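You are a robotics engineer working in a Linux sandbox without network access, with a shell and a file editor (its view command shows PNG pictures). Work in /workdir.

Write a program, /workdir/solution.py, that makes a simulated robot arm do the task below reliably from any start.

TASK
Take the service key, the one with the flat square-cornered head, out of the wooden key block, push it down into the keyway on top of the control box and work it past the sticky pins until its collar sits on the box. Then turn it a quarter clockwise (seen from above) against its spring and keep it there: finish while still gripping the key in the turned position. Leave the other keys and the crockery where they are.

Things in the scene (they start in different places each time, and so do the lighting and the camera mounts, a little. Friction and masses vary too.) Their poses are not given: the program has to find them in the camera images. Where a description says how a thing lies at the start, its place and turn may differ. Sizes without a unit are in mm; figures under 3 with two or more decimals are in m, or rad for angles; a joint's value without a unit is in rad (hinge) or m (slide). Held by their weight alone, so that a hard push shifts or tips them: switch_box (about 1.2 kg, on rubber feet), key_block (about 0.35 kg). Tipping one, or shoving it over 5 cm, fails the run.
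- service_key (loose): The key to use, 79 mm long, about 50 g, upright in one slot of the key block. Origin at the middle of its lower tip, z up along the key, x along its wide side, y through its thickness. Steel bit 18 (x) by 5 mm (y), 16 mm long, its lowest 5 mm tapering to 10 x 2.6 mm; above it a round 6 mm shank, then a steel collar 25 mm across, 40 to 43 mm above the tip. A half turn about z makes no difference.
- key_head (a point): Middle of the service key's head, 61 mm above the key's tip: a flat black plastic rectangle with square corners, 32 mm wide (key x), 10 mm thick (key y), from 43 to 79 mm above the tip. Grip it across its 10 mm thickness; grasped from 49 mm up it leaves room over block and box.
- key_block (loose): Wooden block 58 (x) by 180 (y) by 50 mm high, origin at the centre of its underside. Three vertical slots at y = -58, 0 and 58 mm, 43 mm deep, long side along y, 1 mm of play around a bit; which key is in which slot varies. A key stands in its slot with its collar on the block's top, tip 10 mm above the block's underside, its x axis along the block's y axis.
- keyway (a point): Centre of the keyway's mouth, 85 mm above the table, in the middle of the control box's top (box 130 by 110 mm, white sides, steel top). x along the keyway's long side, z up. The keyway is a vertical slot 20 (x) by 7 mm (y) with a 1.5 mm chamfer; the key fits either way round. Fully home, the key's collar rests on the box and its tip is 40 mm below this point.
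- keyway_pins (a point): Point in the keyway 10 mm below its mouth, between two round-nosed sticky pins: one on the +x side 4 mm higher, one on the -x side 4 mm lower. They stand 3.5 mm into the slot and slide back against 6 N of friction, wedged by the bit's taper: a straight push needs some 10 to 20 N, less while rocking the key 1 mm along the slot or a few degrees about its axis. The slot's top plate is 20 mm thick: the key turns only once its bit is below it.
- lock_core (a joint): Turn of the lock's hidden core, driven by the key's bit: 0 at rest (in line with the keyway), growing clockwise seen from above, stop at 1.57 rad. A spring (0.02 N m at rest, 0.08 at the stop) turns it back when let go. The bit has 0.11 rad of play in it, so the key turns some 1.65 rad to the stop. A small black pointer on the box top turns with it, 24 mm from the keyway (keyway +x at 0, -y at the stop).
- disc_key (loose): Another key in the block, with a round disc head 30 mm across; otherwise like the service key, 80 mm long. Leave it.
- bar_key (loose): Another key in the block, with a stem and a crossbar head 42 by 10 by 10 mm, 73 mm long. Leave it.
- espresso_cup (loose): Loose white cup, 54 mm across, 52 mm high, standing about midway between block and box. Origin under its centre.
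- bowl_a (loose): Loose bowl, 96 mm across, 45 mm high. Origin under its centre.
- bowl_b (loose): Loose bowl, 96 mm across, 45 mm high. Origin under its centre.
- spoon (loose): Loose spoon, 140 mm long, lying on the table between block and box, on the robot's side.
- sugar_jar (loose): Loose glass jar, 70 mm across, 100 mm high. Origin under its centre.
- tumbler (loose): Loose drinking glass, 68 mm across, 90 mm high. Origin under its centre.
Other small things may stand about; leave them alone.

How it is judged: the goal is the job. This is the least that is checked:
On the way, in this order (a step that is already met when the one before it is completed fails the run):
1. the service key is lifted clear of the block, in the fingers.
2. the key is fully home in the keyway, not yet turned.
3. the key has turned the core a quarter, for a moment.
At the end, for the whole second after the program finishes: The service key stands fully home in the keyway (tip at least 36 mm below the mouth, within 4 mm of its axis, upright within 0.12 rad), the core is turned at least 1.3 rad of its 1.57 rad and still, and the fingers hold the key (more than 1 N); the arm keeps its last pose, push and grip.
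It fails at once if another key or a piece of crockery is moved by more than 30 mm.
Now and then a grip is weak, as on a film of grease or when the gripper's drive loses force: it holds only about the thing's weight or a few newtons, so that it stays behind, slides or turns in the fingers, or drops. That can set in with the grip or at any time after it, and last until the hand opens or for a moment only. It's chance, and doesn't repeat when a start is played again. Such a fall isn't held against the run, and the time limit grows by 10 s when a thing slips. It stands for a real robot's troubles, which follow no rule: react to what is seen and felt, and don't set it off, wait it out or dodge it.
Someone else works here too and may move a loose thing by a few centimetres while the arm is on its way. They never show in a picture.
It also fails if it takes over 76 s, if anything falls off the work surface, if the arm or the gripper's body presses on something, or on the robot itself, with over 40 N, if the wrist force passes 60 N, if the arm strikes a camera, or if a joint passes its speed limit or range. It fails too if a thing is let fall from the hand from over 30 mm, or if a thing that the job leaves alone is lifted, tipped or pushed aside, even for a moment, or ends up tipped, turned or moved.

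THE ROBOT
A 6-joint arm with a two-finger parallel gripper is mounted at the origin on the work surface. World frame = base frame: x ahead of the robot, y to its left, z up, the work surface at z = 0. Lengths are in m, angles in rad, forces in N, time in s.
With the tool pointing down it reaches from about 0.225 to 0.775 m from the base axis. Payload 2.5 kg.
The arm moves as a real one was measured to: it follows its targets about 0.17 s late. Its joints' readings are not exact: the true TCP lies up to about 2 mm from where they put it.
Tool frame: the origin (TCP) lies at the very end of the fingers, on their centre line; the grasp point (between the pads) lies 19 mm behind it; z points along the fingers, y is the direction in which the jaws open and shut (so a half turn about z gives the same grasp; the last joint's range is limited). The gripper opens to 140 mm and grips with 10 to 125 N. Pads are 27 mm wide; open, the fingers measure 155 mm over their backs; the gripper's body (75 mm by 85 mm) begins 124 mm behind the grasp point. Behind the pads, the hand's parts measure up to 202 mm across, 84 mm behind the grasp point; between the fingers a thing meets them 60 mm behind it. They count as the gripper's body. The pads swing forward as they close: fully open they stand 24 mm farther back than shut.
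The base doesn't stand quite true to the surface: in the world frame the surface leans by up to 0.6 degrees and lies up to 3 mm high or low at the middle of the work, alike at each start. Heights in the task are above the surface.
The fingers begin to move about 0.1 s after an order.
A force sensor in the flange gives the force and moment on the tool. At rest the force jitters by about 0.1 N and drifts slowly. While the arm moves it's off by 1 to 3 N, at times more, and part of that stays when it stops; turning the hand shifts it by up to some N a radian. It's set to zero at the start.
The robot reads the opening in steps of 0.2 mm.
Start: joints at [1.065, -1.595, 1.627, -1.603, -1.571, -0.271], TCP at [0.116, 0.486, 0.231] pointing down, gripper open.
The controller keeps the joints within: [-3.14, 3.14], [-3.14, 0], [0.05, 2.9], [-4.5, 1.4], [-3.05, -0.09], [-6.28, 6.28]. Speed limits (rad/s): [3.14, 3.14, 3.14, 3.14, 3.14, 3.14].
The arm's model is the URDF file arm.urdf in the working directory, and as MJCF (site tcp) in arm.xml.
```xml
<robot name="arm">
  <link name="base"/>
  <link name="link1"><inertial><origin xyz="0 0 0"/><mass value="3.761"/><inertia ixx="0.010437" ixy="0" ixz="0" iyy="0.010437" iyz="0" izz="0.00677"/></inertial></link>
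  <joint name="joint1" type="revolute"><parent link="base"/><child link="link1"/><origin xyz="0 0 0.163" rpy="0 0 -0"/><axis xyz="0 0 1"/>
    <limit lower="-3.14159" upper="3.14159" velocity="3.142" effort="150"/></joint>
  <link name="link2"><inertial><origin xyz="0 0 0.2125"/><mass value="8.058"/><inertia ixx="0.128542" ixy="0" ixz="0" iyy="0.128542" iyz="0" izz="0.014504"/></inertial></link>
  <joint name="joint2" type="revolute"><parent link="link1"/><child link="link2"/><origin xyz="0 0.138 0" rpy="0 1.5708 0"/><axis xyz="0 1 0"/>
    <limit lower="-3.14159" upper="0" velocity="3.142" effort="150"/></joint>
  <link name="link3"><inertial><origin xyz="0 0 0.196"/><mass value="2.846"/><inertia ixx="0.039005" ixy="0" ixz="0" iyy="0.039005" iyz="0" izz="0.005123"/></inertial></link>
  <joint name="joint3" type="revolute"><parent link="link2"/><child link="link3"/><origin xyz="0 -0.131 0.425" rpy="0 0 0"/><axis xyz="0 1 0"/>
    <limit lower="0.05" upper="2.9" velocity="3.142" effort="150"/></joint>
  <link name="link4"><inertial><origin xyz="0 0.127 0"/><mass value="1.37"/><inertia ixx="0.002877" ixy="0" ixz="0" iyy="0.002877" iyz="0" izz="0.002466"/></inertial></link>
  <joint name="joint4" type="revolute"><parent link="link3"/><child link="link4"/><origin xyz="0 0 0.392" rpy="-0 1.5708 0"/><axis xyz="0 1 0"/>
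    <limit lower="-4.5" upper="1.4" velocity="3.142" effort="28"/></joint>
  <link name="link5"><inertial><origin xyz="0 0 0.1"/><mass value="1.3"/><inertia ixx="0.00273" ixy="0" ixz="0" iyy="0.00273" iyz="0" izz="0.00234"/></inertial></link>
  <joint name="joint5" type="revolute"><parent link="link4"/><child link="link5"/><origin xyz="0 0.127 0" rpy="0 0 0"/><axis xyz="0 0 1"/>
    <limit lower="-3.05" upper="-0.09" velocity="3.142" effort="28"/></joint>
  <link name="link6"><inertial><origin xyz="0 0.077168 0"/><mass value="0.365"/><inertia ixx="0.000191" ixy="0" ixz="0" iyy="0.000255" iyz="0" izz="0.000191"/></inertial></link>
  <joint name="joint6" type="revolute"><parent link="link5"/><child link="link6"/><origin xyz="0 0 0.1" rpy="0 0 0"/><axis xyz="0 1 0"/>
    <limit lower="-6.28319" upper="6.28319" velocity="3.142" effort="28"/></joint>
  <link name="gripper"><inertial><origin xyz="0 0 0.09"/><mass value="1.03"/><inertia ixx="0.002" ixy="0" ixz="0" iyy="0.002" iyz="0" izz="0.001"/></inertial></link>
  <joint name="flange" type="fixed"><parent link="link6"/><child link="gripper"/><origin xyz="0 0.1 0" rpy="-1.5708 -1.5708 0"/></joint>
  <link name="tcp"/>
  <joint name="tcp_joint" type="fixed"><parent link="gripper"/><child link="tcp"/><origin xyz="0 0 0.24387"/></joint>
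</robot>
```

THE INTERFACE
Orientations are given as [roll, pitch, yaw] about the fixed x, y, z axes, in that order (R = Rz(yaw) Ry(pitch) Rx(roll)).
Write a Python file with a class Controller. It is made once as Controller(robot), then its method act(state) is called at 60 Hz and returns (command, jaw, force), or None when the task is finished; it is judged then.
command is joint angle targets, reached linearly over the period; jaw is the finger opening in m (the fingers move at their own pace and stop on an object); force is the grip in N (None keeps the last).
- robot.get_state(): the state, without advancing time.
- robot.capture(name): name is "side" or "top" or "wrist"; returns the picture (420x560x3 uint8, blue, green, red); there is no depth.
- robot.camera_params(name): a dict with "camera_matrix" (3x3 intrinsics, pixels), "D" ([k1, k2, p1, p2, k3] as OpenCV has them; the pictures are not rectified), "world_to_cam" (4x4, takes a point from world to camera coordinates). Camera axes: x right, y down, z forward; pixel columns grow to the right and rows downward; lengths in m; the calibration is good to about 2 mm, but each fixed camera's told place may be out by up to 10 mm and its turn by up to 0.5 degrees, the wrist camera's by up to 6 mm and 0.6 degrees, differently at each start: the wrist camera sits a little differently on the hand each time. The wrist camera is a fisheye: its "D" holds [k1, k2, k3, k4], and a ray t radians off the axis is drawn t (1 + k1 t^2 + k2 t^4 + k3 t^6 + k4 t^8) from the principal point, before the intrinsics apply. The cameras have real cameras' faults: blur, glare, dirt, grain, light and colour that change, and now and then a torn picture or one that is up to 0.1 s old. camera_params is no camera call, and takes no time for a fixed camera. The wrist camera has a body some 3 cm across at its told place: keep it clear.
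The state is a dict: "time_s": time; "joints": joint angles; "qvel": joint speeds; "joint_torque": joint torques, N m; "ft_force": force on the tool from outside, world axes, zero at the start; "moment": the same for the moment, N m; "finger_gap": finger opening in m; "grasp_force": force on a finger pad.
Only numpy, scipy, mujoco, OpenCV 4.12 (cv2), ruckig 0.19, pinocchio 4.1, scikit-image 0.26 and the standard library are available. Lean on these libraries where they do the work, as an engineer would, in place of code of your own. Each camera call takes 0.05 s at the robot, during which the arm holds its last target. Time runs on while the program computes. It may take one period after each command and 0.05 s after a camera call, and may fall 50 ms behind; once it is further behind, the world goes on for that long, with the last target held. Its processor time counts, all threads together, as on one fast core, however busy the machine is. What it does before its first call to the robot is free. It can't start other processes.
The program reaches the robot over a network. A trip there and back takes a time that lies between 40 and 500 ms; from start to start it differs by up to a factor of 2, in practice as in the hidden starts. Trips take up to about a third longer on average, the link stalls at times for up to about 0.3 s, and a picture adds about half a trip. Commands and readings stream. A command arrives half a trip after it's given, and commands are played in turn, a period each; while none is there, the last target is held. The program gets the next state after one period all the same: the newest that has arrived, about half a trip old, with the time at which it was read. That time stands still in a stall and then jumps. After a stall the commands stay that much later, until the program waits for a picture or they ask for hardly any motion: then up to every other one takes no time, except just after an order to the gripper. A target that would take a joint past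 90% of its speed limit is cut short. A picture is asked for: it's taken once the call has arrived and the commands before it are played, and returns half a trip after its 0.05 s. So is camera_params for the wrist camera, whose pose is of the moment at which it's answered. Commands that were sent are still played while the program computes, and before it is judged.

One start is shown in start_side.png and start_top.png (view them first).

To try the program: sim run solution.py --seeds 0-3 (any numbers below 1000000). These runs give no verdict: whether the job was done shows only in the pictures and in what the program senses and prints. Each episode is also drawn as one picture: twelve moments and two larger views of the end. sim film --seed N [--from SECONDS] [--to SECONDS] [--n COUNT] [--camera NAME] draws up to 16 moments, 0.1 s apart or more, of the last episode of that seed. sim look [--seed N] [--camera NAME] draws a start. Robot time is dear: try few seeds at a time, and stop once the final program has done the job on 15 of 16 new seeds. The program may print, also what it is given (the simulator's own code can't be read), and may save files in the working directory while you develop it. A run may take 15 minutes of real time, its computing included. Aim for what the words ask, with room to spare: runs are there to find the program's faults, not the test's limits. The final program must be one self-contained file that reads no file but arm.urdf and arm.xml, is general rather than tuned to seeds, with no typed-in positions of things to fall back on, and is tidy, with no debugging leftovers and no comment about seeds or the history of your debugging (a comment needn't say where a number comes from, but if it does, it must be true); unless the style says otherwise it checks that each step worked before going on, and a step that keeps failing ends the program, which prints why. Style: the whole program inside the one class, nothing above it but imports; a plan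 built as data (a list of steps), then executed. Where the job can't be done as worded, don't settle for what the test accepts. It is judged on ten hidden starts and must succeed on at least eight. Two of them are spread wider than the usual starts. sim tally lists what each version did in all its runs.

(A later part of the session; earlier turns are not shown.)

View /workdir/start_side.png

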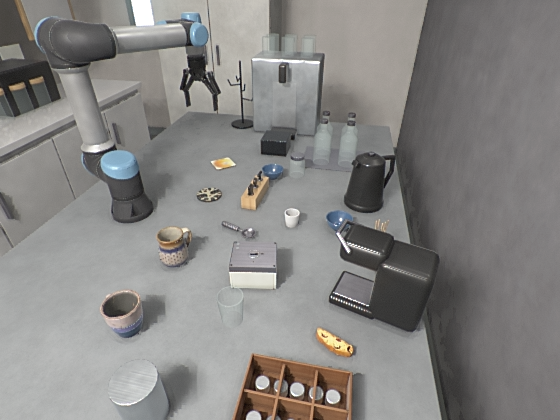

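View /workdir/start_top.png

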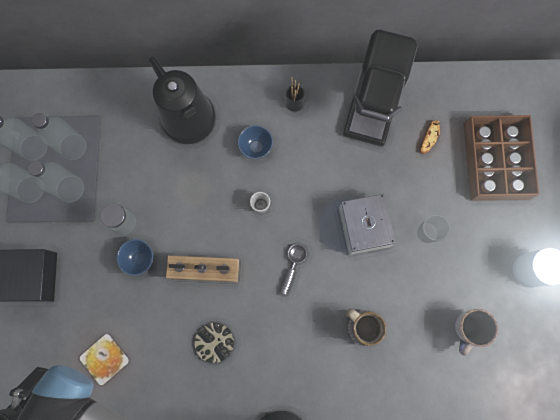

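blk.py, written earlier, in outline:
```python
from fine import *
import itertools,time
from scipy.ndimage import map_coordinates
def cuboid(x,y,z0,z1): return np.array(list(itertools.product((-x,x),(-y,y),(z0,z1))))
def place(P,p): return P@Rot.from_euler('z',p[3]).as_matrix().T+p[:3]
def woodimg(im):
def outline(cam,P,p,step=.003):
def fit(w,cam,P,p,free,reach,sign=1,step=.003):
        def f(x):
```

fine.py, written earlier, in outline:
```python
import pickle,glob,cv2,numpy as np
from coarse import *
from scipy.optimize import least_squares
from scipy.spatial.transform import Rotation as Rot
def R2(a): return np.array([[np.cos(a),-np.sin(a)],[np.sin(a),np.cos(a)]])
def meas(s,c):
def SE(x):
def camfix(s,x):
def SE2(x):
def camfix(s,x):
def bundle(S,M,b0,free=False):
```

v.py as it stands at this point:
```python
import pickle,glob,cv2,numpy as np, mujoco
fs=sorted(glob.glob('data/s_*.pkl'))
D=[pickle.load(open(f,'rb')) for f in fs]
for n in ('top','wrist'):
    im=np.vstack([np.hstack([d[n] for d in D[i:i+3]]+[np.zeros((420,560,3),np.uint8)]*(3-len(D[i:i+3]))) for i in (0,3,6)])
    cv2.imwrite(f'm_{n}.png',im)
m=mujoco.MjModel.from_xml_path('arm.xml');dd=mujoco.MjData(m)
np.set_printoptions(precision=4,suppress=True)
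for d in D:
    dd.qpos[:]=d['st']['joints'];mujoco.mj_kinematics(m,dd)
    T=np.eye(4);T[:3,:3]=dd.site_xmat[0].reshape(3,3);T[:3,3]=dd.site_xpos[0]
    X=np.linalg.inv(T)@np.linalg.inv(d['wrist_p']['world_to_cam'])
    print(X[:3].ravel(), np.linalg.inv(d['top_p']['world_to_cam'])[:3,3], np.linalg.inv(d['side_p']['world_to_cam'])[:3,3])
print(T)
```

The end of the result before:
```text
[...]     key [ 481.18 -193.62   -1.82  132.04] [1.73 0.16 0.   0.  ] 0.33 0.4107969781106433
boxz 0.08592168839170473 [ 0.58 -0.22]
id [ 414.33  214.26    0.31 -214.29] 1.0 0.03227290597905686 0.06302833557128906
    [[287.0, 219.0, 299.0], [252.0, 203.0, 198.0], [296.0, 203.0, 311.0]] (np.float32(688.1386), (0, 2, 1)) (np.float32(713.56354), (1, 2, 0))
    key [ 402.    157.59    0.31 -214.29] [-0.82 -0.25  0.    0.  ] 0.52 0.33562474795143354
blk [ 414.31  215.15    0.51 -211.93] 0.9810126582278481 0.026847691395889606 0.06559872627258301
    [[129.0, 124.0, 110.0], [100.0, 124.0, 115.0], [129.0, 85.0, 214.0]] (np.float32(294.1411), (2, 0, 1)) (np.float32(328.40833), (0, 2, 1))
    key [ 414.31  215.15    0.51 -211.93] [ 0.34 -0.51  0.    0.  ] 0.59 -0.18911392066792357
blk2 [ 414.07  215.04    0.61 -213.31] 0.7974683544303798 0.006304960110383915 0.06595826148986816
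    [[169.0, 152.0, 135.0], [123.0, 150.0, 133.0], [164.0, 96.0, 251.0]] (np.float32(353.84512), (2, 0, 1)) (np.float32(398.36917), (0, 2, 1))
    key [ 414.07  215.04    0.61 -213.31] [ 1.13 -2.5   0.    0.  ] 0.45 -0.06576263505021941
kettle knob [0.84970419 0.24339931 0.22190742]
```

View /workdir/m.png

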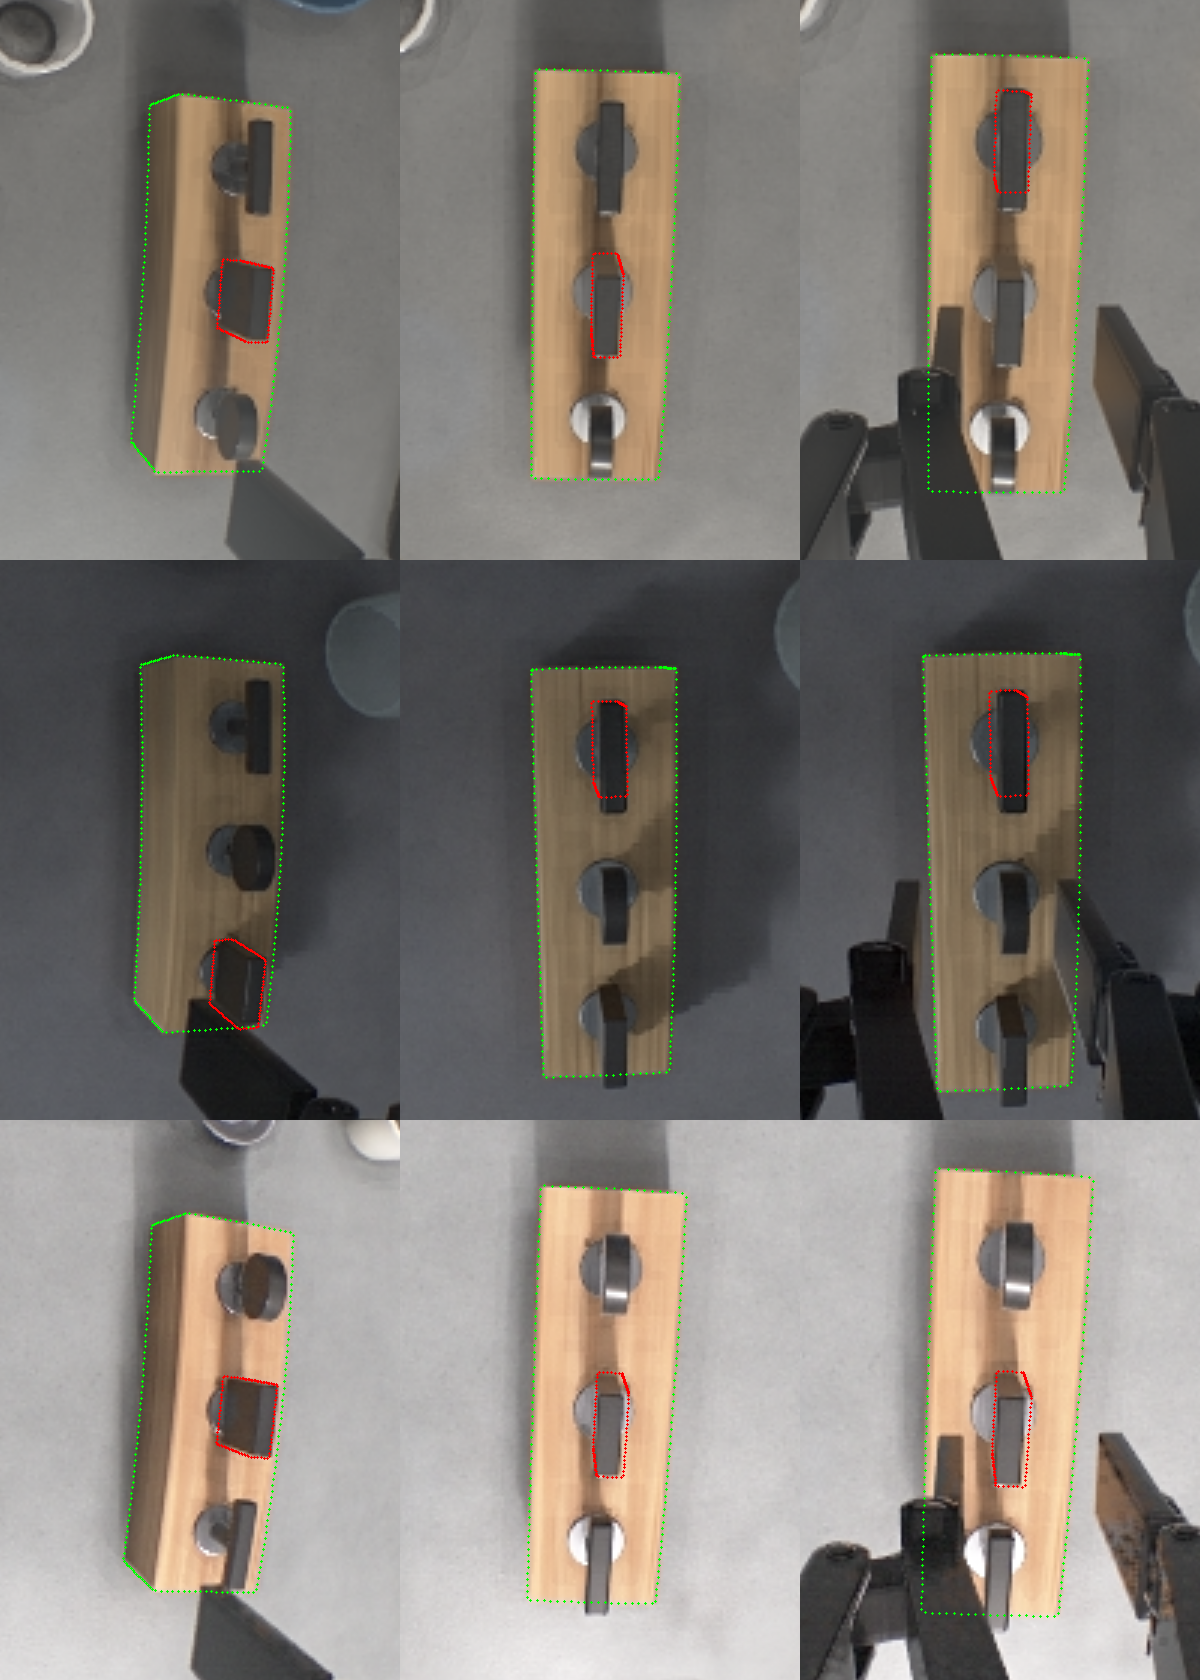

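```bash
cd /workdir; cat > kid.py <<'E'
from blk import *
from scipy.spatial import ConvexHull
def sd(cam,P,p,px):
    E=ConvexHull(project(cam,place(P,p))).equations
    return (px@E[:,:2].T+E[:,2]).max(1)
def scores(img,cam,p):
    L=np.log(img[...,2].astype(float)+10);sc=[]
    for y in(-.058,0,.058):
        pk=np.r_[place(np.array([0,y,0]),p),p[3]];c=project(cam,place(np.array([[0,0,.07]]),pk))[0].astype(int)
        px=np.mgrid[-32:33,-32:33].reshape(2,-1).T+c
        D=np.array([np.min([sd(cam,P,pk,px) for P in v],0) for v in KEYS.values()])
        ok=(D.min(0)<2.5)&((sd(cam,COL,pk,px)>1)|(D.max(0)<0))
        v=L[px[ok,1],px[ok,0]]
        sc.append([np.corrcoef(np.clip(d[ok]/1.5,-.5,.5),v)[0,1] for d in D])
    return np.array(sc)
if __name__=='__main__':
  for i,f in enumerate(sorted(glob.glob('data/g_*.pkl'))):
    d=pickle.load(open(f,'rb'));S=d['shots'][1:4];M=[meas(s,d['box']) for s in S];x,_=bundle(S,M,M[1][2][1:])
    for s in d['shots'][5:7]:
        cam=camfix(s,x[:6]);w=woodimg(s['img'])
        p,q,mu,u=fit(w,cam,BLOCK,[d['blk'][0],d['blk'][1],0,d['blk'][2]],[0,1,2,3],(16,8,3,2))
        sc=scores(s['img'],cam,p)
        pm=sorted((-round(float(sum(sc[j,k] for j,k in enumerate(pp))),2),pp) for pp in itertools.permutations(range(3)));print(s['tag'],sc.round(2).tolist(),pm[0],pm[1])
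E
python3 kid.py
```

```text
id [[0.61, 0.71, 0.48], [0.87, 0.8, 0.52], [0.59, 0.59, 0.85]] (-2.44, (1, 0, 2)) (-2.27, (0, 1, 2))
blk [[0.59, 0.7, 0.58], [0.73, 0.63, 0.71], [0.74, 0.66, 0.86]] (-2.28, (1, 0, 2)) (-2.15, (1, 2, 0))
id [[0.53, 0.5, 0.44], [0.72, 0.92, 0.53], [0.54, 0.59, 0.88]] (-2.32, (0, 1, 2)) (-2.09, (1, 0, 2))
blk [[0.74, 0.6, 0.7], [0.71, 0.87, 0.66], [0.71, 0.62, 0.87]] (-2.48, (0, 1, 2)) (-2.27, (2, 1, 0))
id [[0.46, 0.49, 0.76], [0.91, 0.83, 0.53], [0.77, 0.91, 0.54]] (-2.58, (2, 0, 1)) (-2.36, (2, 1, 0))
blk [[0.83, 0.7, 0.81], [0.8, 0.71, 0.69], [0.65, 0.73, 0.53]] (-2.33, (2, 0, 1)) (-2.25, (0, 2, 1))
id [[0.89, 0.83, 0.56], [0.57, 0.6, 0.87], [0.78, 0.93, 0.57]] (-2.69, (0, 2, 1)) (-2.48, (1, 2, 0))
blk [[0.86, 0.76, 0.8], [0.79, 0.64, 0.8], [0.74, 0.83, 0.52]] (-2.49, (0, 2, 1)) (-2.42, (2, 0, 1))
```

```bash
cd /workdir; cat > c2.py <<'E'
from fine import *
import time
from skimage.feature import hessian_matrix, hessian_matrix_eigvals
def findblock(img,cam,c,half):
    f=cv2.GaussianBlur(img,(0,0),.8).astype(np.float32)+8;w=np.log(f[...,2]/f[...,0]);w-=np.median(w)
    o,xs,ys=ortho(w,cam,.04,c,half,.002);C=[]
    for th in(.1,.15,.22,.3,.4,.5):
        for k in cv2.findContours((o>th).astype(np.uint8),cv2.RETR_EXTERNAL,cv2.CHAIN_APPROX_SIMPLE)[0]:
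            A=cv2.contourArea(k)*4e-6
            if A<.004: continue
            (x,y),(a,b),t=cv2.minAreaRect(k)
            if a>b:a,b,t=b,a,t+90
            C.append((abs(b*.002-.185)/.185+abs(a*.002-.068)/.12+1-A/(a*b*4e-6),xs[0]+x*.002,ys[0]+y*.002,(np.radians(t)+np.pi/2)%np.pi-np.pi/2))
    C.sort();return C[0],next((k for k in C if np.hypot(k[1]-C[0][1],k[2]-C[0][2])>.05),[9])[0]
def findbox(img,cam):
    g=np.log(cv2.cvtColor(img,cv2.COLOR_BGR2GRAY).astype(np.float32)+10);res=.002
    o,xs,ys=ortho(g,cam,.085,(.52,0),(.34,.56),res)
    e=hessian_matrix_eigvals(hessian_matrix(o,1.1,use_gaussian_derivatives=False,mode='nearest'))
    dot=cv2.dilate(np.sqrt(np.clip(e[1]/.012,0,1)).astype(np.float32),np.ones((2,2)))
    s=cv2.GaussianBlur(o,(0,0),.8);gx,gy=cv2.Sobel(s,-1,1,0)/8,cv2.Sobel(s,-1,0,1)/8
    mag=np.hypot(gx,gy);busy=cv2.blur(np.clip(mag/.03,0,1),(7,7))
    slot=np.clip((cv2.blur(o,(15,15))-cv2.blur(o,(3,3)))/.15,0,1);slot=cv2.dilate(slot,np.ones((3,3)))
    sh=lambda f,p:np.roll(f,(-round(p[1]/res),-round(p[0]/res)),(0,1))
    Ms=[];A=np.radians(np.arange(-90,90,2))
    for a in A:
        R=R2(a)
        Ms.append(sum(sh(dot,p) for p in SC@R.T)/4+.3*slot-.5*sum(sh(busy,p) for p in np.array([[.04,.03],[.04,-.03],[-.04,.03],[-.04,-.03],[-.04,0],[0,.035]])@R.T)/6)
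    Ms=np.array(Ms);M=Ms.max(0);_,m,_,l=cv2.minMaxLoc(M);a=A[Ms[:,l[1],l[0]].argmax()];cv2.circle(M,l,20,0,-1)
    return (m,xs[l[0]],ys[l[1]],a),M.max()
if __name__=='__main__':
  for f in sorted(glob.glob('data/[sg]_*.pkl')):
    d=pickle.load(open(f,'rb'));t=time.time()
    b=findblock(d['top'],d['top_p'],(.52,0),(.34,.56));x=findbox(d['top'],d['top_p'])
    print(np.round(b[0],3),round(b[1],2),np.round(x[0],3),round(x[1],2),round(time.time()-t,2))
E
python3 c2.py
```

```text
[ 0.1   0.67 -0.09 -0.27] 0.56 [ 1.14  0.65  0.19 -0.28] 1.0 0.55
[ 0.1   0.47  0.3  -0.06] 0.28 [ 1.26  0.42 -0.09  0.31] 0.88 0.38
[ 0.09  0.49 -0.19  0.13] 0.51 [ 1.21  0.56  0.24 -0.31] 0.87 0.36
[ 0.12  0.42  0.21 -0.2 ] 0.52 [ 1.18  0.6  -0.25  0.07] 0.96 0.33
[ 0.1   0.47  0.3  -0.06] 0.28 [ 1.26  0.42 -0.09  0.31] 0.88 0.37
[ 0.12  0.42  0.21 -0.2 ] 0.52 [ 1.18  0.6  -0.25  0.07] 0.96 0.34
[ 0.1   0.67 -0.09 -0.27] 0.56 [ 1.14  0.65  0.19 -0.28] 1.0 0.49
[ 0.09  0.49 -0.19  0.13] 0.51 [ 1.21  0.56  0.24 -0.31] 0.87 0.34
[ 0.08  0.65 -0.18 -0.2 ] 0.5 [ 1.24  0.55  0.16 -0.31] 0.91 0.33
[ 0.11  0.56  0.31 -0.28] 0.54 [ 1.23  0.43 -0.14 -0.17] 0.9 0.34
[ 0.15  0.68 -0.06 -0.1 ] 0.57 [ 1.18  0.49  0.25 -0.1 ] 0.96 0.33
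[0.07 0.59 0.1  0.2 ] 0.56 [ 1.19  0.49 -0.24 -0.17] 0.9 0.34
```

```bash
cd /workdir; cat > solution.py <<'E'
import itertools
import os

import cv2
import mujoco
import numpy as np
import ruckig
from scipy.ndimage import map_coordinates
from scipy.optimize import least_squares
from scipy.spatial import ConvexHull
from scipy.spatial.transform import Rotation
from skimage.feature import hessian_matrix, hessian_matrix_eigvals


class Controller:
    """Takes the service key from its block, pushes it home in the control box and holds it turned.

    A thing's pose is [x, y, z, yaw]. The hand's pose is [x, y, z, yaw, tilt], where yaw is the
    heading of the side that carries the camera and tilt 0 points straight down.
    Steps are generators that yield once per control period.
    """

    DT = 1 / 60
    MAX_TRIES = 5

    BOX_HEIGHT = 0.085
    SCREWS = np.array([[1, 1, 0], [1, -1, 0], [-1, -1, 0], [-1, 1, 0]]) * [0.059, 0.049, 0]
    BLOCK_HEIGHT = 0.050
    SLOTS = (-0.058, 0.0, 0.058)
    TIP_IN_BLOCK = 0.010
    KEY_DEPTH = 0.040
    HEAD_THICKNESS = 0.010
    QUARTER_TURN = 1.65

    GRIP_HEIGHT = 0.051
    GRIP_FORCE = 40.0
    JAW_WIDE = 0.140
    JAW_READY = 0.036
    TRAVEL_HEIGHT = 0.190

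    class Setback(Exception):
        """A step did not work; the plan goes on from the step called `resume`."""

        def __init__(self, reason, resume=None):
            super().__init__(reason)
            self.resume = resume

    def __init__(self, robot):
        self.robot = robot
        self.model = mujoco.MjModel.from_xml_path("arm.xml")
        self.data = mujoco.MjData(self.model)
        self.build_shapes()
        self.plan = [
            ("survey", self.survey),
            ("calibrate", self.calibrate),
            ("identify", self.identify),
            ("grasp", self.grasp),
            ("lift", self.lift),
            ("align", self.align),
            ("insert", self.insert),
            ("turn", self.turn),
        ]
        self.jaw = self.JAW_WIDE
        self.grip = self.GRIP_FORCE
        self.program = self.execute()

    def act(self, state):
        self.state = state
        try:
            next(self.program)
        except StopIteration:
            return None
        return self.q, self.jaw, self.grip

    def execute(self):
        """Runs the plan, going back after a setback and giving up on a step that keeps failing."""
        self.q = np.array(self.state["joints"])
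        tool = self.tool_frame(self.q)
        self.pose = np.r_[tool[:3, 3], np.arctan2(tool[1, 0], tool[0, 0]), 0.0]
        names = [name for name, _ in self.plan]
        failures = dict.fromkeys(names, 0)
        index = 0
        while index < len(self.plan):
            name, step = self.plan[index]
            try:
                yield from step()
                self.say(f"{name}: done")
                index += 1
            except self.Setback as setback:
                failures[name] += 1
                self.say(f"{name}: {setback}")
                if failures[name] >= self.MAX_TRIES:
                    self.say(f"giving up: '{name}' keeps failing")
                    return
                index = names.index(setback.resume or name)

    def say(self, text):
        print(f"[{self.state['time_s']:5.1f} s] {text}")

    # ------------------------------------------------------------------ steps

    def survey(self):
        """Finds block and box roughly in the top picture."""
        image, camera = self.robot.capture("top"), self.robot.camera_params("top")
        self.lens = self.robot.camera_params("wrist")
        self.told_mount = np.linalg.inv(self.lens["world_to_cam"] @ self.tool_frame(self.q))
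        self.mount = self.told_mount
        centre, half = (0.52, 0.0), (0.34, 0.56)
        self.block = self.find_block(image, camera, centre, half)
        self.box_candidates = self.find_boxes(image, camera, centre, half)
        if self.block is None:
            raise self.Setback("no key block in the top picture")
        yield

    def calibrate(self):
        """Looks at the box's screws with the hand turned three ways: gives the camera's true mount."""
        self.box = self.box_candidates[0]
        first = self.nearest_heading(self.box[3] + np.pi / 2, np.pi) + np.pi / 2
        yield from self.travel(self.box[:2], 0.15, first - np.pi / 2)
        views = []
        for heading in (first - np.pi / 2, first, first - np.pi / 2):
            yield from self.move([*self.box[:2], 0.15, heading, 0])
            image, tool = yield from self.look()
            found, pixels = self.find_screws(image, self.wrist_camera(tool), self.box)
            if np.isfinite(pixels[:, 0]).sum() < 3:
                if not views:
                    self.box_candidates.append(self.box_candidates.pop(0))
                raise self.Setback("the box's screws are not in sight")
            self.box = self.box_candidates[0] = found
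            views.append((tool, pixels))
        self.mount, self.box, error = self.fit_mount(views)
        self.say(f"{error} {self.box} {(self.mount-self.told_mount)[:3,3]}")
        if error > 0.3:
            self.mount = self.told_mount
            raise self.Setback("the views of the box disagree")

    def identify(self):
        """Looks at the key heads from aside and picks the square one."""
        heading = self.nearest_heading(self.block[3] + np.pi / 2, np.pi)
        ahead = np.array([np.cos(heading), np.sin(heading)])
        aside = np.array([-ahead[1], ahead[0]])
        aside *= -np.sign(aside @ self.block[:2])
        yield from self.travel(self.block[:2] - 0.085 * ahead + 0.11 * aside, 0.14, heading)
        image, tool = yield from self.look()
        camera = self.wrist_camera(tool)
        rough = self.find_block(image, camera, self.block[:2], (0.18, 0.18))
        if rough is None:
            raise self.Setback("the block is not in sight")
        rough[3] = self.nearest_heading(rough[3], np.pi, self.block[3])
        block, support = self.fit_block(image, camera, rough, free_height=True)
        if support < 0.6:
            raise self.Setback("the block's outline does not fit")
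        self.block = block
        scores = self.score_heads(image, camera, block)
        best = [max(scores[range(3), order].sum() for order in itertools.permutations(range(3))
                    if order[slot] == 0) for slot in range(3)]
        self.slot = self.SLOTS[int(np.argmax(best))]
        self.say(f"{block} {support} {best}")

    def grasp(self):
        """Checks the block from just above the key, then closes the fingers on the head."""
        self.jaw = 0.08
        heading = self.nearest_heading(self.block[3] + np.pi / 2, np.pi)
        tip = self.key_in_block()
        yield from self.move([*tip[:2], 0.125, heading, 0])
        image, tool = yield from self.look()
        block, support = self.fit_block(image, self.wrist_camera(tool), self.block)
        self.say(f"{block} {support}")
        if support < 0.5 or np.linalg.norm((block - self.block)[:2]) > 0.005:
            self.jaw = self.JAW_WIDE
            raise self.Setback("the block has moved", "identify")
        self.block = block
        tip = self.key_in_block()
        heading = self.nearest_heading(self.block[3] + np.pi / 2, np.pi)
        self.jaw = self.JAW_READY
        yield from self.move([*tip[:2], tip[2] + 0.09, heading, 0])
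        yield from self.move([*tip[:2], tip[2] + self.GRIP_HEIGHT, heading, 0], speed=0.06)
        yield from self.look()
        self.jaw = 0.0
        yield from self.wait(1.0)
        yield from self.look()

    def lift(self):
        yield from self.move(self.pose + [0, 0, 0.05, 0, 0], speed=0.06)
        yield from self.look()

    def align(self):
        heading = self.nearest_heading(self.box[3], 2 * np.pi)
        ahead = np.array([np.cos(heading), np.sin(heading)])
        height = self.box[2] + self.GRIP_HEIGHT
        yield from self.travel(self.box[:2] - 0.04 * ahead, height + 0.025, heading)
        image, tool = yield from self.look()
        camera = self.wrist_camera(tool)
        found, pixels = self.find_screws(image, camera, self.box)
        self.box, error = self.fit_box(camera, pixels, found)
        self.say(f"{self.box} {error} {pixels[:,0]}")
        heading = self.nearest_heading(self.box[3], 2 * np.pi)
        yield from self.move([*self.box[:2], height + 0.010, heading, 0])
        image, tool = yield from self.look()
        camera = self.wrist_camera(tool)
        found, pixels = self.find_screws(image, camera, self.box)
        self.box, error = self.fit_box(camera, pixels, found)
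        self.say(f"{self.box} {error} {pixels[:,0]}")
        yield from self.move([*self.box[:2], height + 0.003, heading, 0])
        yield from self.settle()

    def insert(self):
        zero = self.state["ft_force"].copy()
        home = self.box[2] + self.GRIP_HEIGHT - self.KEY_DEPTH
        while self.pose[2] > home - 0.01:
            force = self.state["ft_force"] - zero
            left = self.pose[2] - home
            if force[2] > (30 if left > 0.008 else 12):
                break
            yield from self.command(self.pose - [0, 0, (0.005 if left > 0.004 else 0.002) * self.DT, 0, 0])
        yield from self.look()
        yield from self.move(self.pose + [0, 0, 0.001, 0, 0])

    def turn(self):
        yield from self.move(self.pose - [0, 0, 0, 1.5, 0], spin=0.8)
        yield from self.look()
        yield from self.move(self.pose - [0, 0, 0, 0.2, 0], spin=0.1)
        yield from self.look()

    def key_in_block(self):
        return self.place(np.array([0, self.slot, self.TIP_IN_BLOCK]), self.block)

    # ------------------------------------------------------------------ motion

    def tool_frame(self, q):
        self.data.qpos[:] = q
        mujoco.mj_kinematics(self.model, self.data)
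        frame = np.eye(4)
        frame[:3, :3] = self.data.site("tcp").xmat.reshape(3, 3)
        frame[:3, 3] = self.data.site("tcp").xpos
        return frame

    def command(self, pose):
        """Sends the hand to a nearby pose for one period."""
        self.pose = np.array(pose, float)
        turn = Rotation.from_euler("xyz", [np.pi, pose[4], pose[3]]).as_matrix()
        jacobian = np.zeros((6, 6))
        for _ in range(2):
            tool = self.tool_frame(self.q)
            mujoco.mj_comPos(self.model, self.data)
            mujoco.mj_jacSite(self.model, self.data, jacobian[:3], jacobian[3:], 0)
            error = np.r_[self.pose[:3] - tool[:3, 3], Rotation.from_matrix(turn @ tool[:3, :3].T).as_rotvec()]
            self.q = self.q + np.linalg.solve(jacobian, error)
        yield

    def move(self, goal, speed=0.35, spin=1.3):
        """Moves the hand along a straight line, with limited jerk."""
        start, span = self.pose, np.array(goal, float) - self.pose
        length, angle = np.linalg.norm(span[:3]) + 1e-6, np.linalg.norm(span[3:]) + 1e-6
        request, path = ruckig.InputParameter(1), ruckig.Trajectory(1)
        request.current_position, request.target_position = [0.0], [1.0]
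        request.max_velocity = [min(speed / length, spin / angle, 100)]
        request.max_acceleration = [min(1.0 / length, 5.0 / angle, 1000)]
        request.max_jerk = [min(6.0 / length, 30.0 / angle, 10000)]
        ruckig.Ruckig(1).calculate(request, path)
        for tick in range(1, int(path.duration / self.DT) + 2):
            yield from self.command(start + span * path.at_time(min(tick * self.DT, path.duration))[0][0])

    def travel(self, place, height, heading):
        """Crosses the table above everything that stands on it."""
        if np.linalg.norm(self.pose[:2] - place) > 0.06:
            if self.pose[2] < self.TRAVEL_HEIGHT:
                yield from self.move([*self.pose[:2], self.TRAVEL_HEIGHT, *self.pose[3:]])
            yield from self.move([*place, self.TRAVEL_HEIGHT, heading, 0])
        yield from self.move([*place, height, heading, 0])

    def wait(self, seconds):
        for _ in range(round(seconds / self.DT)):
            yield

    def settle(self):
        """Waits until the arm has caught up with its target."""
        for _ in range(round(1.2 / self.DT)):
            if np.abs(self.state["joints"] - self.q).max() < 6e-4 and np.abs(self.state["qvel"]).max() < 0.01:
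                return
            yield

    def look(self):
        """Returns a wrist picture taken at rest, and the tool frame that goes with it."""
        yield from self.settle()
        image = self.robot.capture("wrist")
        yield
        return image, self.tool_frame(self.state["joints"])

    def nearest_heading(self, heading, period, reference=None):
        reference = self.pose[3] if reference is None else reference
        return heading + period * round((reference - heading) / period)

    # ------------------------------------------------------------------ geometry

    def build_shapes(self):
        """Convex parts as point sets: the block in its own frame, the keys as they stand in its middle slot."""
        def cuboid(x, y, bottom, top):
            return np.array(list(itertools.product((-x, x), (-y, y), (bottom, top))))

        angles = np.linspace(0, 2 * np.pi, 20, endpoint=False)
        circle = np.c_[np.cos(angles), np.sin(angles)]
        self.block_shape = cuboid(0.029, 0.090, 0, self.BLOCK_HEIGHT)
        self.collar_shape = np.array([[*(0.0125 * c), z] for c in circle for z in (0.050, 0.053)])
        disc = np.array([[x, 0.015 * c, 0.075 + 0.015 * s] for c, s in circle for x in (-0.005, 0.005)])
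        self.head_shapes = [
            [cuboid(0.005, 0.016, 0.053, 0.089)],
            [disc, cuboid(0.003, 0.003, 0.053, 0.062)],
            [cuboid(0.005, 0.021, 0.073, 0.083), cuboid(0.004, 0.004, 0.053, 0.073)],
        ]

    @staticmethod
    def place(points, pose):
        c, s = np.cos(pose[3]), np.sin(pose[3])
        return points @ np.array([[c, s, 0], [-s, c, 0], [0, 0, 1]]) + pose[:3]

    def wrist_camera(self, tool, mount=None):
        return {**self.lens, "world_to_cam": np.linalg.inv(tool @ (self.mount if mount is None else mount))}

    @staticmethod
    def project(camera, points):
        frame, zero = camera["world_to_cam"], np.zeros(3)
        local = (points @ frame[:3, :3].T + frame[:3, 3]).reshape(-1, 1, 3)
        lens = cv2.fisheye if len(camera["D"]) == 4 else cv2
        pixels = lens.projectPoints(local, zero, zero, camera["camera_matrix"], camera["D"])[0]
        return pixels.reshape(points.shape[:-1] + (2,))

    def plan_view(self, image, camera, height, centre, half, step):
        """Redraws a picture as a map of a level plane (columns along x); also returns the map's corner."""
        corner = np.subtract(centre, half)
        size = np.round(np.multiply(half, 2) / step / 8).astype(int)
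        x, y = np.meshgrid(*[c + (8 * np.arange(n) + 3.5) * step for c, n in zip(corner, size)])
        pixels = self.project(camera, np.dstack([x, y, np.full_like(x, height)])).astype(np.float32)
        pixels = cv2.resize(pixels, None, fx=8, fy=8)
        return cv2.remap(image, pixels, None, cv2.INTER_LINEAR, borderMode=cv2.BORDER_REPLICATE), corner

    def shifted(self, chart, points, yaw, step):
        """For each place of a thing on a map: the map's mean under the thing's given points."""
        offsets = np.round(self.place(points, np.array([0, 0, 0, yaw])) / step).astype(int)
        return sum(np.roll(chart, (-dy, -dx), (0, 1)) for dx, dy, _ in offsets) / len(points)

    # ------------------------------------------------------------------ seeing the box

    def find_boxes(self, image, camera, centre, half):
        """The likeliest poses of the box in a distant picture: four dots, a slot and straight rims."""
        step = 0.002
        grey = np.log(cv2.cvtColor(image, cv2.COLOR_BGR2GRAY).astype(np.float32) + 10)
        chart, corner = self.plan_view(grey, camera, self.BOX_HEIGHT, centre, half, step)
        curvature = hessian_matrix_eigvals(hessian_matrix(chart, 1.1, "nearest", use_gaussian_derivatives=False))[1]
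        dots = cv2.dilate(np.sqrt(np.clip(curvature / 0.012, 0, 1)), np.ones((2, 2)))
        slot = np.clip((cv2.blur(chart, (15, 15)) - cv2.blur(chart, (3, 3))) / 0.15, 0, 1)
        slot = cv2.dilate(slot, np.ones((3, 3)))
        dy, dx = np.gradient(cv2.GaussianBlur(chart, (0, 0), 0.8))
        busy = cv2.blur(np.clip(np.hypot(dx, dy) / 0.03, 0, 1), (7, 7))
        plain = np.array([[x, y, 0] for x in (-0.04, 0, 0.04) for y in (-0.03, 0.03)])
        ends = np.array([[x, y, 0] for x in (-0.065, 0.065) for y in (-0.035, 0, 0.035)])
        sides = np.array([[x, y, 0] for x in (-0.04, 0, 0.04) for y in (-0.055, 0.055)])
        yaws, scores = np.radians(np.arange(-90, 90, 2)), []
        for yaw in yaws:
            c, s = float(np.cos(yaw)), float(np.sin(yaw))
            rim = np.clip((abs(c * dx + s * dy) - abs(c * dy - s * dx)) / 0.03, -1, 1)
            rim = cv2.blur(rim, (3, 3))
            scores.append(self.shifted(dots, self.SCREWS, yaw, step) + 0.3 * slot
                          - 0.5 * self.shifted(busy, plain, yaw, step)
                          + 0.4 * (self.shifted(rim, ends, yaw, step) - self.shifted(rim, sides, yaw, step)))
        best, best_yaw = np.max(scores, 0), yaws[np.argmax(scores, 0)]
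        boxes = []
        for _ in range(3):
            cell = cv2.minMaxLoc(best)[3]
            self.dbg = getattr(self,'dbg',[])+[round(float(best.max()),2)]
            boxes.append(np.r_[corner + np.multiply(cell, step), self.BOX_HEIGHT, best_yaw[cell[::-1]]])
            cv2.circle(best, cell, round(0.05 / step), 0, -1)
        return boxes

    def find_screws(self, image, camera, guess):
        """Finds the box near a guess. Returns its rough pose and its screws' pixels (NaN where hidden)."""
        step = 0.0005
        grey = cv2.cvtColor(image, cv2.COLOR_BGR2GRAY).astype(np.float32)
        chart, corner = self.plan_view(grey, camera, guess[2], guess[:2], (0.15, 0.15), step)
        radius = np.hypot(*np.mgrid[-8:9, -8:9]) * step
        screw = np.clip((radius - 0.0021) / 0.001, 0, 1).astype(np.float32)
        match = np.pad(cv2.matchTemplate(chart, screw, cv2.TM_CCOEFF_NORMED), 8)
        votes = cv2.dilate(np.clip(match, 0, 1) ** 4, np.ones((5, 5)))[::2, ::2]
        near = np.full_like(votes, -1)
        cv2.circle(near, (len(near) // 2,) * 2, round(0.06 / (2 * step)), 0, -1)
        options = []
        for yaw in guess[3] + np.arange(-0.36, 0.37, 0.02):
            _, score, _, cell = cv2.minMaxLoc(self.shifted(votes, self.SCREWS, yaw, 2 * step) + near)
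            options.append((score, *(corner + np.multiply(cell, 2 * step)), guess[2], yaw))
        pose = np.array(max(options)[1:])
        pixels = np.full((4, 2), np.nan)
        for k, point in enumerate(self.place(self.SCREWS, pose)):
            col, row = np.round((point[:2] - corner) / step).astype(int) - 6
            _, score, _, (j, i) = cv2.minMaxLoc(match[row:row + 13, col:col + 13])
            if score > 0.75:
                col, row = col + j, row + i
                peak = [(a - c) / (2 * (a + c - 2 * b) - 1e-9)
                        for a, b, c in (match[row, col - 1:col + 2], match[row - 1:row + 2, col])]
                pixels[k] = self.project(camera, np.r_[corner + np.add((col, row), peak) * step, guess[2]])
        return pose, pixels

    def fit_box(self, camera, pixels, guess):
        """The box's pose at its known height from one view, and the largest error left (pixels)."""
        def errors(x):
            screws = self.place(self.SCREWS, np.r_[x[:2], guess[2], x[2]])
            return np.nan_to_num(self.project(camera, screws) - pixels).ravel()

        fit = least_squares(errors, guess[[0, 1, 3]], x_scale=1e-3)
        return np.r_[fit.x[:2], guess[2], fit.x[2]], np.abs(fit.fun).max()

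    def fit_mount(self, views):
        """Fits the camera's mount and the box's pose to all views at once; also returns the rms error (pixels)."""
        pixel_noise = 0.15
        spread = np.array([0.004] * 3 + [0.006] * 5)

        def mount(x):
            change = np.eye(4)
            change[:3, 3], change[:3, :3] = x[:3], Rotation.from_rotvec(x[3:6]).as_matrix()
            return self.told_mount @ change

        def errors(x):
            screws = self.place(Rotation.from_euler("xy", x[6:8]).apply(self.SCREWS), x[8:])
            seen = [self.project(self.wrist_camera(tool, mount(x)), screws) - pixels for tool, pixels in views]
            return np.r_[x[:8] / spread, (x[10] - self.BOX_HEIGHT) / 0.003, np.nan_to_num(seen).ravel() / pixel_noise]

        fit = least_squares(errors, np.r_[np.zeros(8), self.box], x_scale=1e-3)
        return mount(fit.x), fit.x[8:], pixel_noise * np.sqrt(np.mean(fit.fun[9:] ** 2))

    # ------------------------------------------------------------------ seeing the block and the keys

    def find_block(self, image, camera, centre, half):
        """The rough pose of the wood-coloured patch most like the block in size and shape, or None."""
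        step = 0.002
        smooth = cv2.GaussianBlur(image, (0, 0), 0.8).astype(np.float32) + 8
        warmth = np.log(smooth[..., 2] / smooth[..., 0])
        chart, corner = self.plan_view(warmth - np.median(warmth), camera, 0.04, centre, half, step)
        least, pose = 0.45, None
        for level in (0.1, 0.15, 0.22, 0.3, 0.4, 0.5):
            for patch in cv2.findContours(np.uint8(chart > level), cv2.RETR_EXTERNAL, cv2.CHAIN_APPROX_SIMPLE)[0]:
                cell, (width, length), angle = cv2.minAreaRect(patch)
                if width > length:
                    width, length, angle = length, width, angle + 90
                misfit = (abs(length * step / 0.185 - 1) + abs(width * step - 0.068) / 0.12
                          + 1 - cv2.contourArea(patch) / (width * length + 1))
                if misfit < least:
                    least, pose = misfit, np.r_[corner + np.multiply(cell, step), 0, np.radians(angle)]
        return pose

    def outline(self, camera, shape, pose, spacing=0.003):
        """Points on the outline of a convex shape as a camera sees it, with the outline's direction there."""
        frame = camera["world_to_cam"]
        local = self.place(shape, pose) @ frame[:3, :3].T + frame[:3, 3]
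        corners = shape[ConvexHull(local[:, :2] / local[:, 2:]).vertices]
        points, directions = [], []
        for start, edge in zip(corners, np.roll(corners, -1, 0) - corners):
            count = max(1, int(np.linalg.norm(edge) / spacing))
            points += [start + edge * (k + 0.5) / count for k in range(count)]
            directions += [edge / np.linalg.norm(edge)] * count
        return np.array(points), np.array(directions)

    def fit_block(self, image, camera, guess, free_height=False):
        """Fits the block's outline to the edge of the wood. Returns the pose and the share of outline found."""
        blue, _, red = cv2.split(image.astype(np.float32))
        wood = red - blue * np.median(red / (blue + 1))
        pose, free = guess.copy(), [0, 1, 2, 3] if free_height else [0, 1, 3]
        for reach in (14, 7, 3, 2):
            points, directions = self.outline(camera, self.block_shape, pose)
            pixels = self.project(camera, self.place(points, pose))
            along = self.project(camera, self.place(points + 1e-4 * directions, pose)) - pixels
            outward = along[:, ::-1] * [1, -1] / np.linalg.norm(along, axis=1, keepdims=True)
            offsets = np.arange(-reach, reach + 0.1, 0.25)
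            inner, outer = [map_coordinates(wood.T, pixels.T[..., None] + outward.T[..., None] * (offsets + side),
                                            order=1) for side in (-1, 1)]
            drop = inner - outer
            strength = drop.max(1)
            weights = np.clip(drop - 0.6 * strength[:, None], 0, None)
            weights *= abs(offsets - offsets[drop.argmax(1), None]) < 2
            edges = pixels + outward * (weights @ offsets / (weights.sum(1) + 1e-9))[:, None]
            clear = strength > max(3, 0.3 * np.percentile(strength, 75))
            if clear.sum() < 20:
                return pose, 0.0

            def errors(x):
                pose[free] = x
                return ((self.project(camera, self.place(points, pose)) - edges) * outward).sum(1)[clear]

            fit = least_squares(errors, pose[free], loss="cauchy", f_scale=max(0.3, reach / 8), x_scale=1e-3)
            pose[free] = fit.x
        return pose, (abs(fit.fun) < 0.7).sum() / len(points)

    def score_heads(self, image, camera, block):
        """How well each head's dark shape (columns: service, disc, bar) matches each slot (rows)."""
        red = np.log(image[..., 2] + 10.0)
        scores = []
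        for slot in self.SLOTS:
            pose = np.r_[self.place(np.array([0, slot, 0]), block), block[3]]
            middle = self.project(camera, pose[:3] + [0, 0, 0.07]).astype(int)
            pixels = np.mgrid[-36:37, -36:37].reshape(2, -1).T + middle

            def outside(shape):
                faces = ConvexHull(self.project(camera, self.place(shape, pose))).equations
                return (pixels @ faces[:, :2].T + faces[:, 2]).max(1)

            heads = np.array([np.min([outside(part) for part in head], 0) for head in self.head_shapes])
            used = (heads.min(0) < 2.5) & ((outside(self.collar_shape) > 1) | (heads.max(0) < 0))
            seen = map_coordinates(red.T, pixels[used].T, order=0, mode="nearest")
            scores.append([np.corrcoef(np.clip(head[used], -0.75, 0.75), seen)[0, 1] for head in heads])
        return np.array(scores)
E
cat > wrap.txt <<'E'


import pickle, time
Base = Controller
class Controller(Base):
    def __init__(s, robot):
        s.log=[]; s.shots=[]; s.msgs=[]; s.fn=f'data/r_{time.time():.3f}.pkl'
        class R:
            def capture(_, n):
                im=robot.capture(n); st=robot.get_state()
                s.shots.append(dict(name=n,img=im,t=st['time_s'],st=st,mount=getattr(s,'mount',None),box=getattr(s,'box',None),block=getattr(s,'block',None),lens=getattr(s,'lens',None),cam=robot.camera_params(n) if n!='wrist' else None,step=len(s.msgs)))
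                return im
            def camera_params(_, n): return robot.camera_params(n)
            def get_state(_): return robot.get_state()
        super().__init__(R())
    def say(s,t):
        s.msgs.append((s.state['time_s'],t)); super().say(t)
    def dump(s):
        pickle.dump(dict(log=s.log,shots=s.shots,msgs=s.msgs),open(s.fn,'wb'))
    def act(s, st):
        if not s.log: print(s.fn); np.set_printoptions(precision=4,suppress=True)
        try: r=super().act(st)
        except Exception:
            s.dump(); raise
        s.log.append((st,s.pose.copy(),s.q.copy(),s.jaw))
        if r is None or len(s.log)%300==0: s.dump()
        return r
E
cat > dev.sh <<'E'
cat solution.py wrap.txt $2 > dev.py; sim run dev.py --seeds $1
E
cat > t0.py <<'E'
import pickle,glob,numpy as np
from solution import Controller
for f in sorted(glob.glob('data/s_*.pkl')):
    d=pickle.load(open(f,'rb'));c=Controller(None)
    print(c.find_boxes(d['top'],d['top_p'],(.52,0),(.34,.56))[0].round(3),c.dbg,c.find_block(d['top'],d['top_p'],(.52,0),(.34,.56)).round(3))
E
python3 t0.py && bash dev.sh 0-3
```

```text
[ 0.42  -0.09   0.085  0.314] [1.98, 1.12, 1.11] [0.469 0.303 0.    3.086]
[ 0.594 -0.252  0.085  0.07 ] [1.7, 1.23, 1.08] [0.416 0.207 0.    2.944]
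[ 0.648  0.196  0.085 -0.314] [1.83, 1.17, 1.09] [ 0.666 -0.086  0.     2.875]
[ 0.564  0.242  0.085 -0.349] [1.89, 1.06, 1.0] [ 0.486 -0.194  0.     0.134]
[ 0.544  0.154  0.085 -0.279] [1.83, 1.15, 1.04] [ 0.649 -0.183  0.     2.939]
[ 0.432 -0.134  0.085 -0.175] [1.9, 1.17, 1.14] [0.562 0.308 0.    2.859]
[ 0.49   0.252  0.085 -0.105] [1.85, 1.31, 1.24] [ 0.675 -0.064  0.     3.042]
[ 0.484 -0.244  0.085 -0.209] [1.8, 1.16, 1.07] [0.586 0.105 0.    0.197]
seed 0: ran (48.39 s, 0.21 s of it while the program computed)
  peaks (forces smoothed over 0.04 s; joint_speed as a share of its limit): {'wrist_N': 16.43, 'joint_speed': 0.6}
  printed:
    data/r_1799221082.641.pkl
    [  0.6 s] survey: done
    [  9.1 s] 0.06373074126204326 [ 0.5533  0.2406  0.0859 -0.3434] [ 0.0028 -0.0028  0.0016]
    [  9.1 s] calibrate: done
    [ 13.3 s] [ 0.4826 -0.1939 -0.0022  0.129 ] 0.9947368421052631 [np.float64(2.0215308331862594), np.float64(2.6847154009680385), np.float64(2.4255637732652113)]
    [ 13.3 s] identify: done
    [ 15.1 s] [ 0.4813 -0.1934 -0.0022  0.1318] 0.9810126582278481
    [ 18.6 s] grasp: done
    [ 20.4 s] lift: done
    [ 24.6 s] [ 0.5529  0.2403  0.0859 -0.343 ] 0.2103725239261962 [255.6942 341.1082 337.8327 257.2294]
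    [ 25.9 s] [ 0.5532  0.2403  0.0859 -0.3427] 0.10886366948886916 [254.1123 343.2264      nan      nan]
    [ 26.7 s] align: done
    [ 39.5 s] insert: done
    [ 46.9 s] turn: done
seed 1: ran (47.32 s, 0.25 s of it while the program computed)
  peaks (forces smoothed over 0.04 s; joint_speed as a share of its limit): {'wrist_N': 20.32, 'joint_speed': 0.44}
  printed:
    data/r_1799221082.728.pkl
    [  0.7 s] survey: done
    [  9.5 s] 0.10378624889030459 [ 0.427  -0.1035  0.0849  0.3112] [ 0.0016  0.0033 -0.0002]
    [  9.5 s] calibrate: done
    [ 13.1 s] [ 0.4761  0.29   -0.0001  3.0819] 1.0 [np.float64(2.100774553447652), np.float64(2.4733668870267174), np.float64(2.729894681303337)]
    [ 13.1 s] identify: done
    [ 14.8 s] [ 0.4759  0.2904 -0.0001  3.0851] 0.9177215189873418
    [ 18.2 s] grasp: done
    [ 20.1 s] lift: done
    [ 23.7 s] [ 0.4273 -0.1036  0.0849  0.3123] 0.12444982114050163 [251.446  337.1747 333.7247 253.0135]
    [ 25.1 s] [ 0.4269 -0.1036  0.0849  0.3123] 0.12202114341022252 [249.9137 339.1451      nan      nan]
    [ 25.9 s] align: done
    [ 38.5 s] insert: done
    [ 45.9 s] turn: done
seed 2: ran (45.48 s, 0.31 s of it while the program computed)
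  peaks (forces smoothed over 0.04 s; joint_speed as a share of its limit): {'wrist_N': 16.27, 'joint_speed': 0.53}; upsets: ['switch_box was moved 19 mm at 2.8 s']
  printed:
    data/r_1799221082.749.pkl
    [  0.6 s] survey: done
    [  8.8 s] 0.04710783865178968 [ 0.6507  0.1848  0.085  -0.2943] [ 0.0049 -0.0018 -0.0001]
    [  8.8 s] calibrate: done
    [ 12.2 s] [ 0.6577 -0.088  -0.0024  2.8631] 0.9631578947368421 [np.float64(1.9845674357474477), np.float64(2.6258723769141055), np.float64(2.3807938868359977)]
    [ 12.2 s] identify: done
    [ 13.8 s] [ 0.6569 -0.0872 -0.0024  2.8654] 0.9810126582278481
    [ 17.0 s] grasp: done
    [ 18.6 s] lift: done
    [ 22.2 s] [ 0.6504  0.1843  0.085  -0.2945] 0.259900838130136 [257.1829 342.1133 338.3778 258.1827]
    [ 23.5 s] [ 0.6508  0.1846  0.085  -0.2954] 0.1646020296747679 [255.1216 343.5968      nan      nan]
    [ 24.1 s] align: done
    [ 36.9 s] insert: done
    [ 44.1 s] turn: done
seed 3: ran (47.64 s, 0.28 s of it while the program computed)
  peaks (forces smoothed over 0.04 s; joint_speed as a share of its limit): {'wrist_N': 15.4, 'joint_speed': 0.41}; upsets: ['switch_box was moved 25 mm at 3.1 s']
  printed:
    data/r_1799221082.744.pkl
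    [  0.6 s] survey: done
    [  9.8 s] 0.06678623305976215 [ 0.5774 -0.2205  0.0856  0.0529] [ 0.0001 -0.0016  0.0011]
    [  9.8 s] calibrate: done
    [ 13.7 s] [0.4145 0.2147 0.0005 2.9318] 1.0 [np.float64(2.427879767592035), np.float64(2.0236326602051995), np.float64(2.704222329981082)]
    [ 13.7 s] identify: done
    [ 15.3 s] [0.4144 0.2152 0.0005 2.9329] 0.9810126582278481
    [ 18.6 s] grasp: done
    [ 20.4 s] lift: done
    [ 24.1 s] [ 0.5773 -0.2207  0.0856  0.0527] 0.18077547004068606 [254.9078 340.6075 336.8254 256.0159]
    [ 25.4 s] [ 0.5774 -0.2206  0.0856  0.0548] 0.03704447799867694 [253.3419 342.611       nan      nan]
    [ 26.1 s] align: done
    [ 38.9 s] insert: done
    [ 46.2 s] turn: done
seed 0 drawn, picture: /workdir/pics/film_16_0.png
seed 1 drawn, picture: /workdir/pics/film_16_1.png
seed 2 drawn, picture: /workdir/pics/film_16_2.png
seed 3 drawn, picture: /workdir/pics/film_16_3.png
4 run
```

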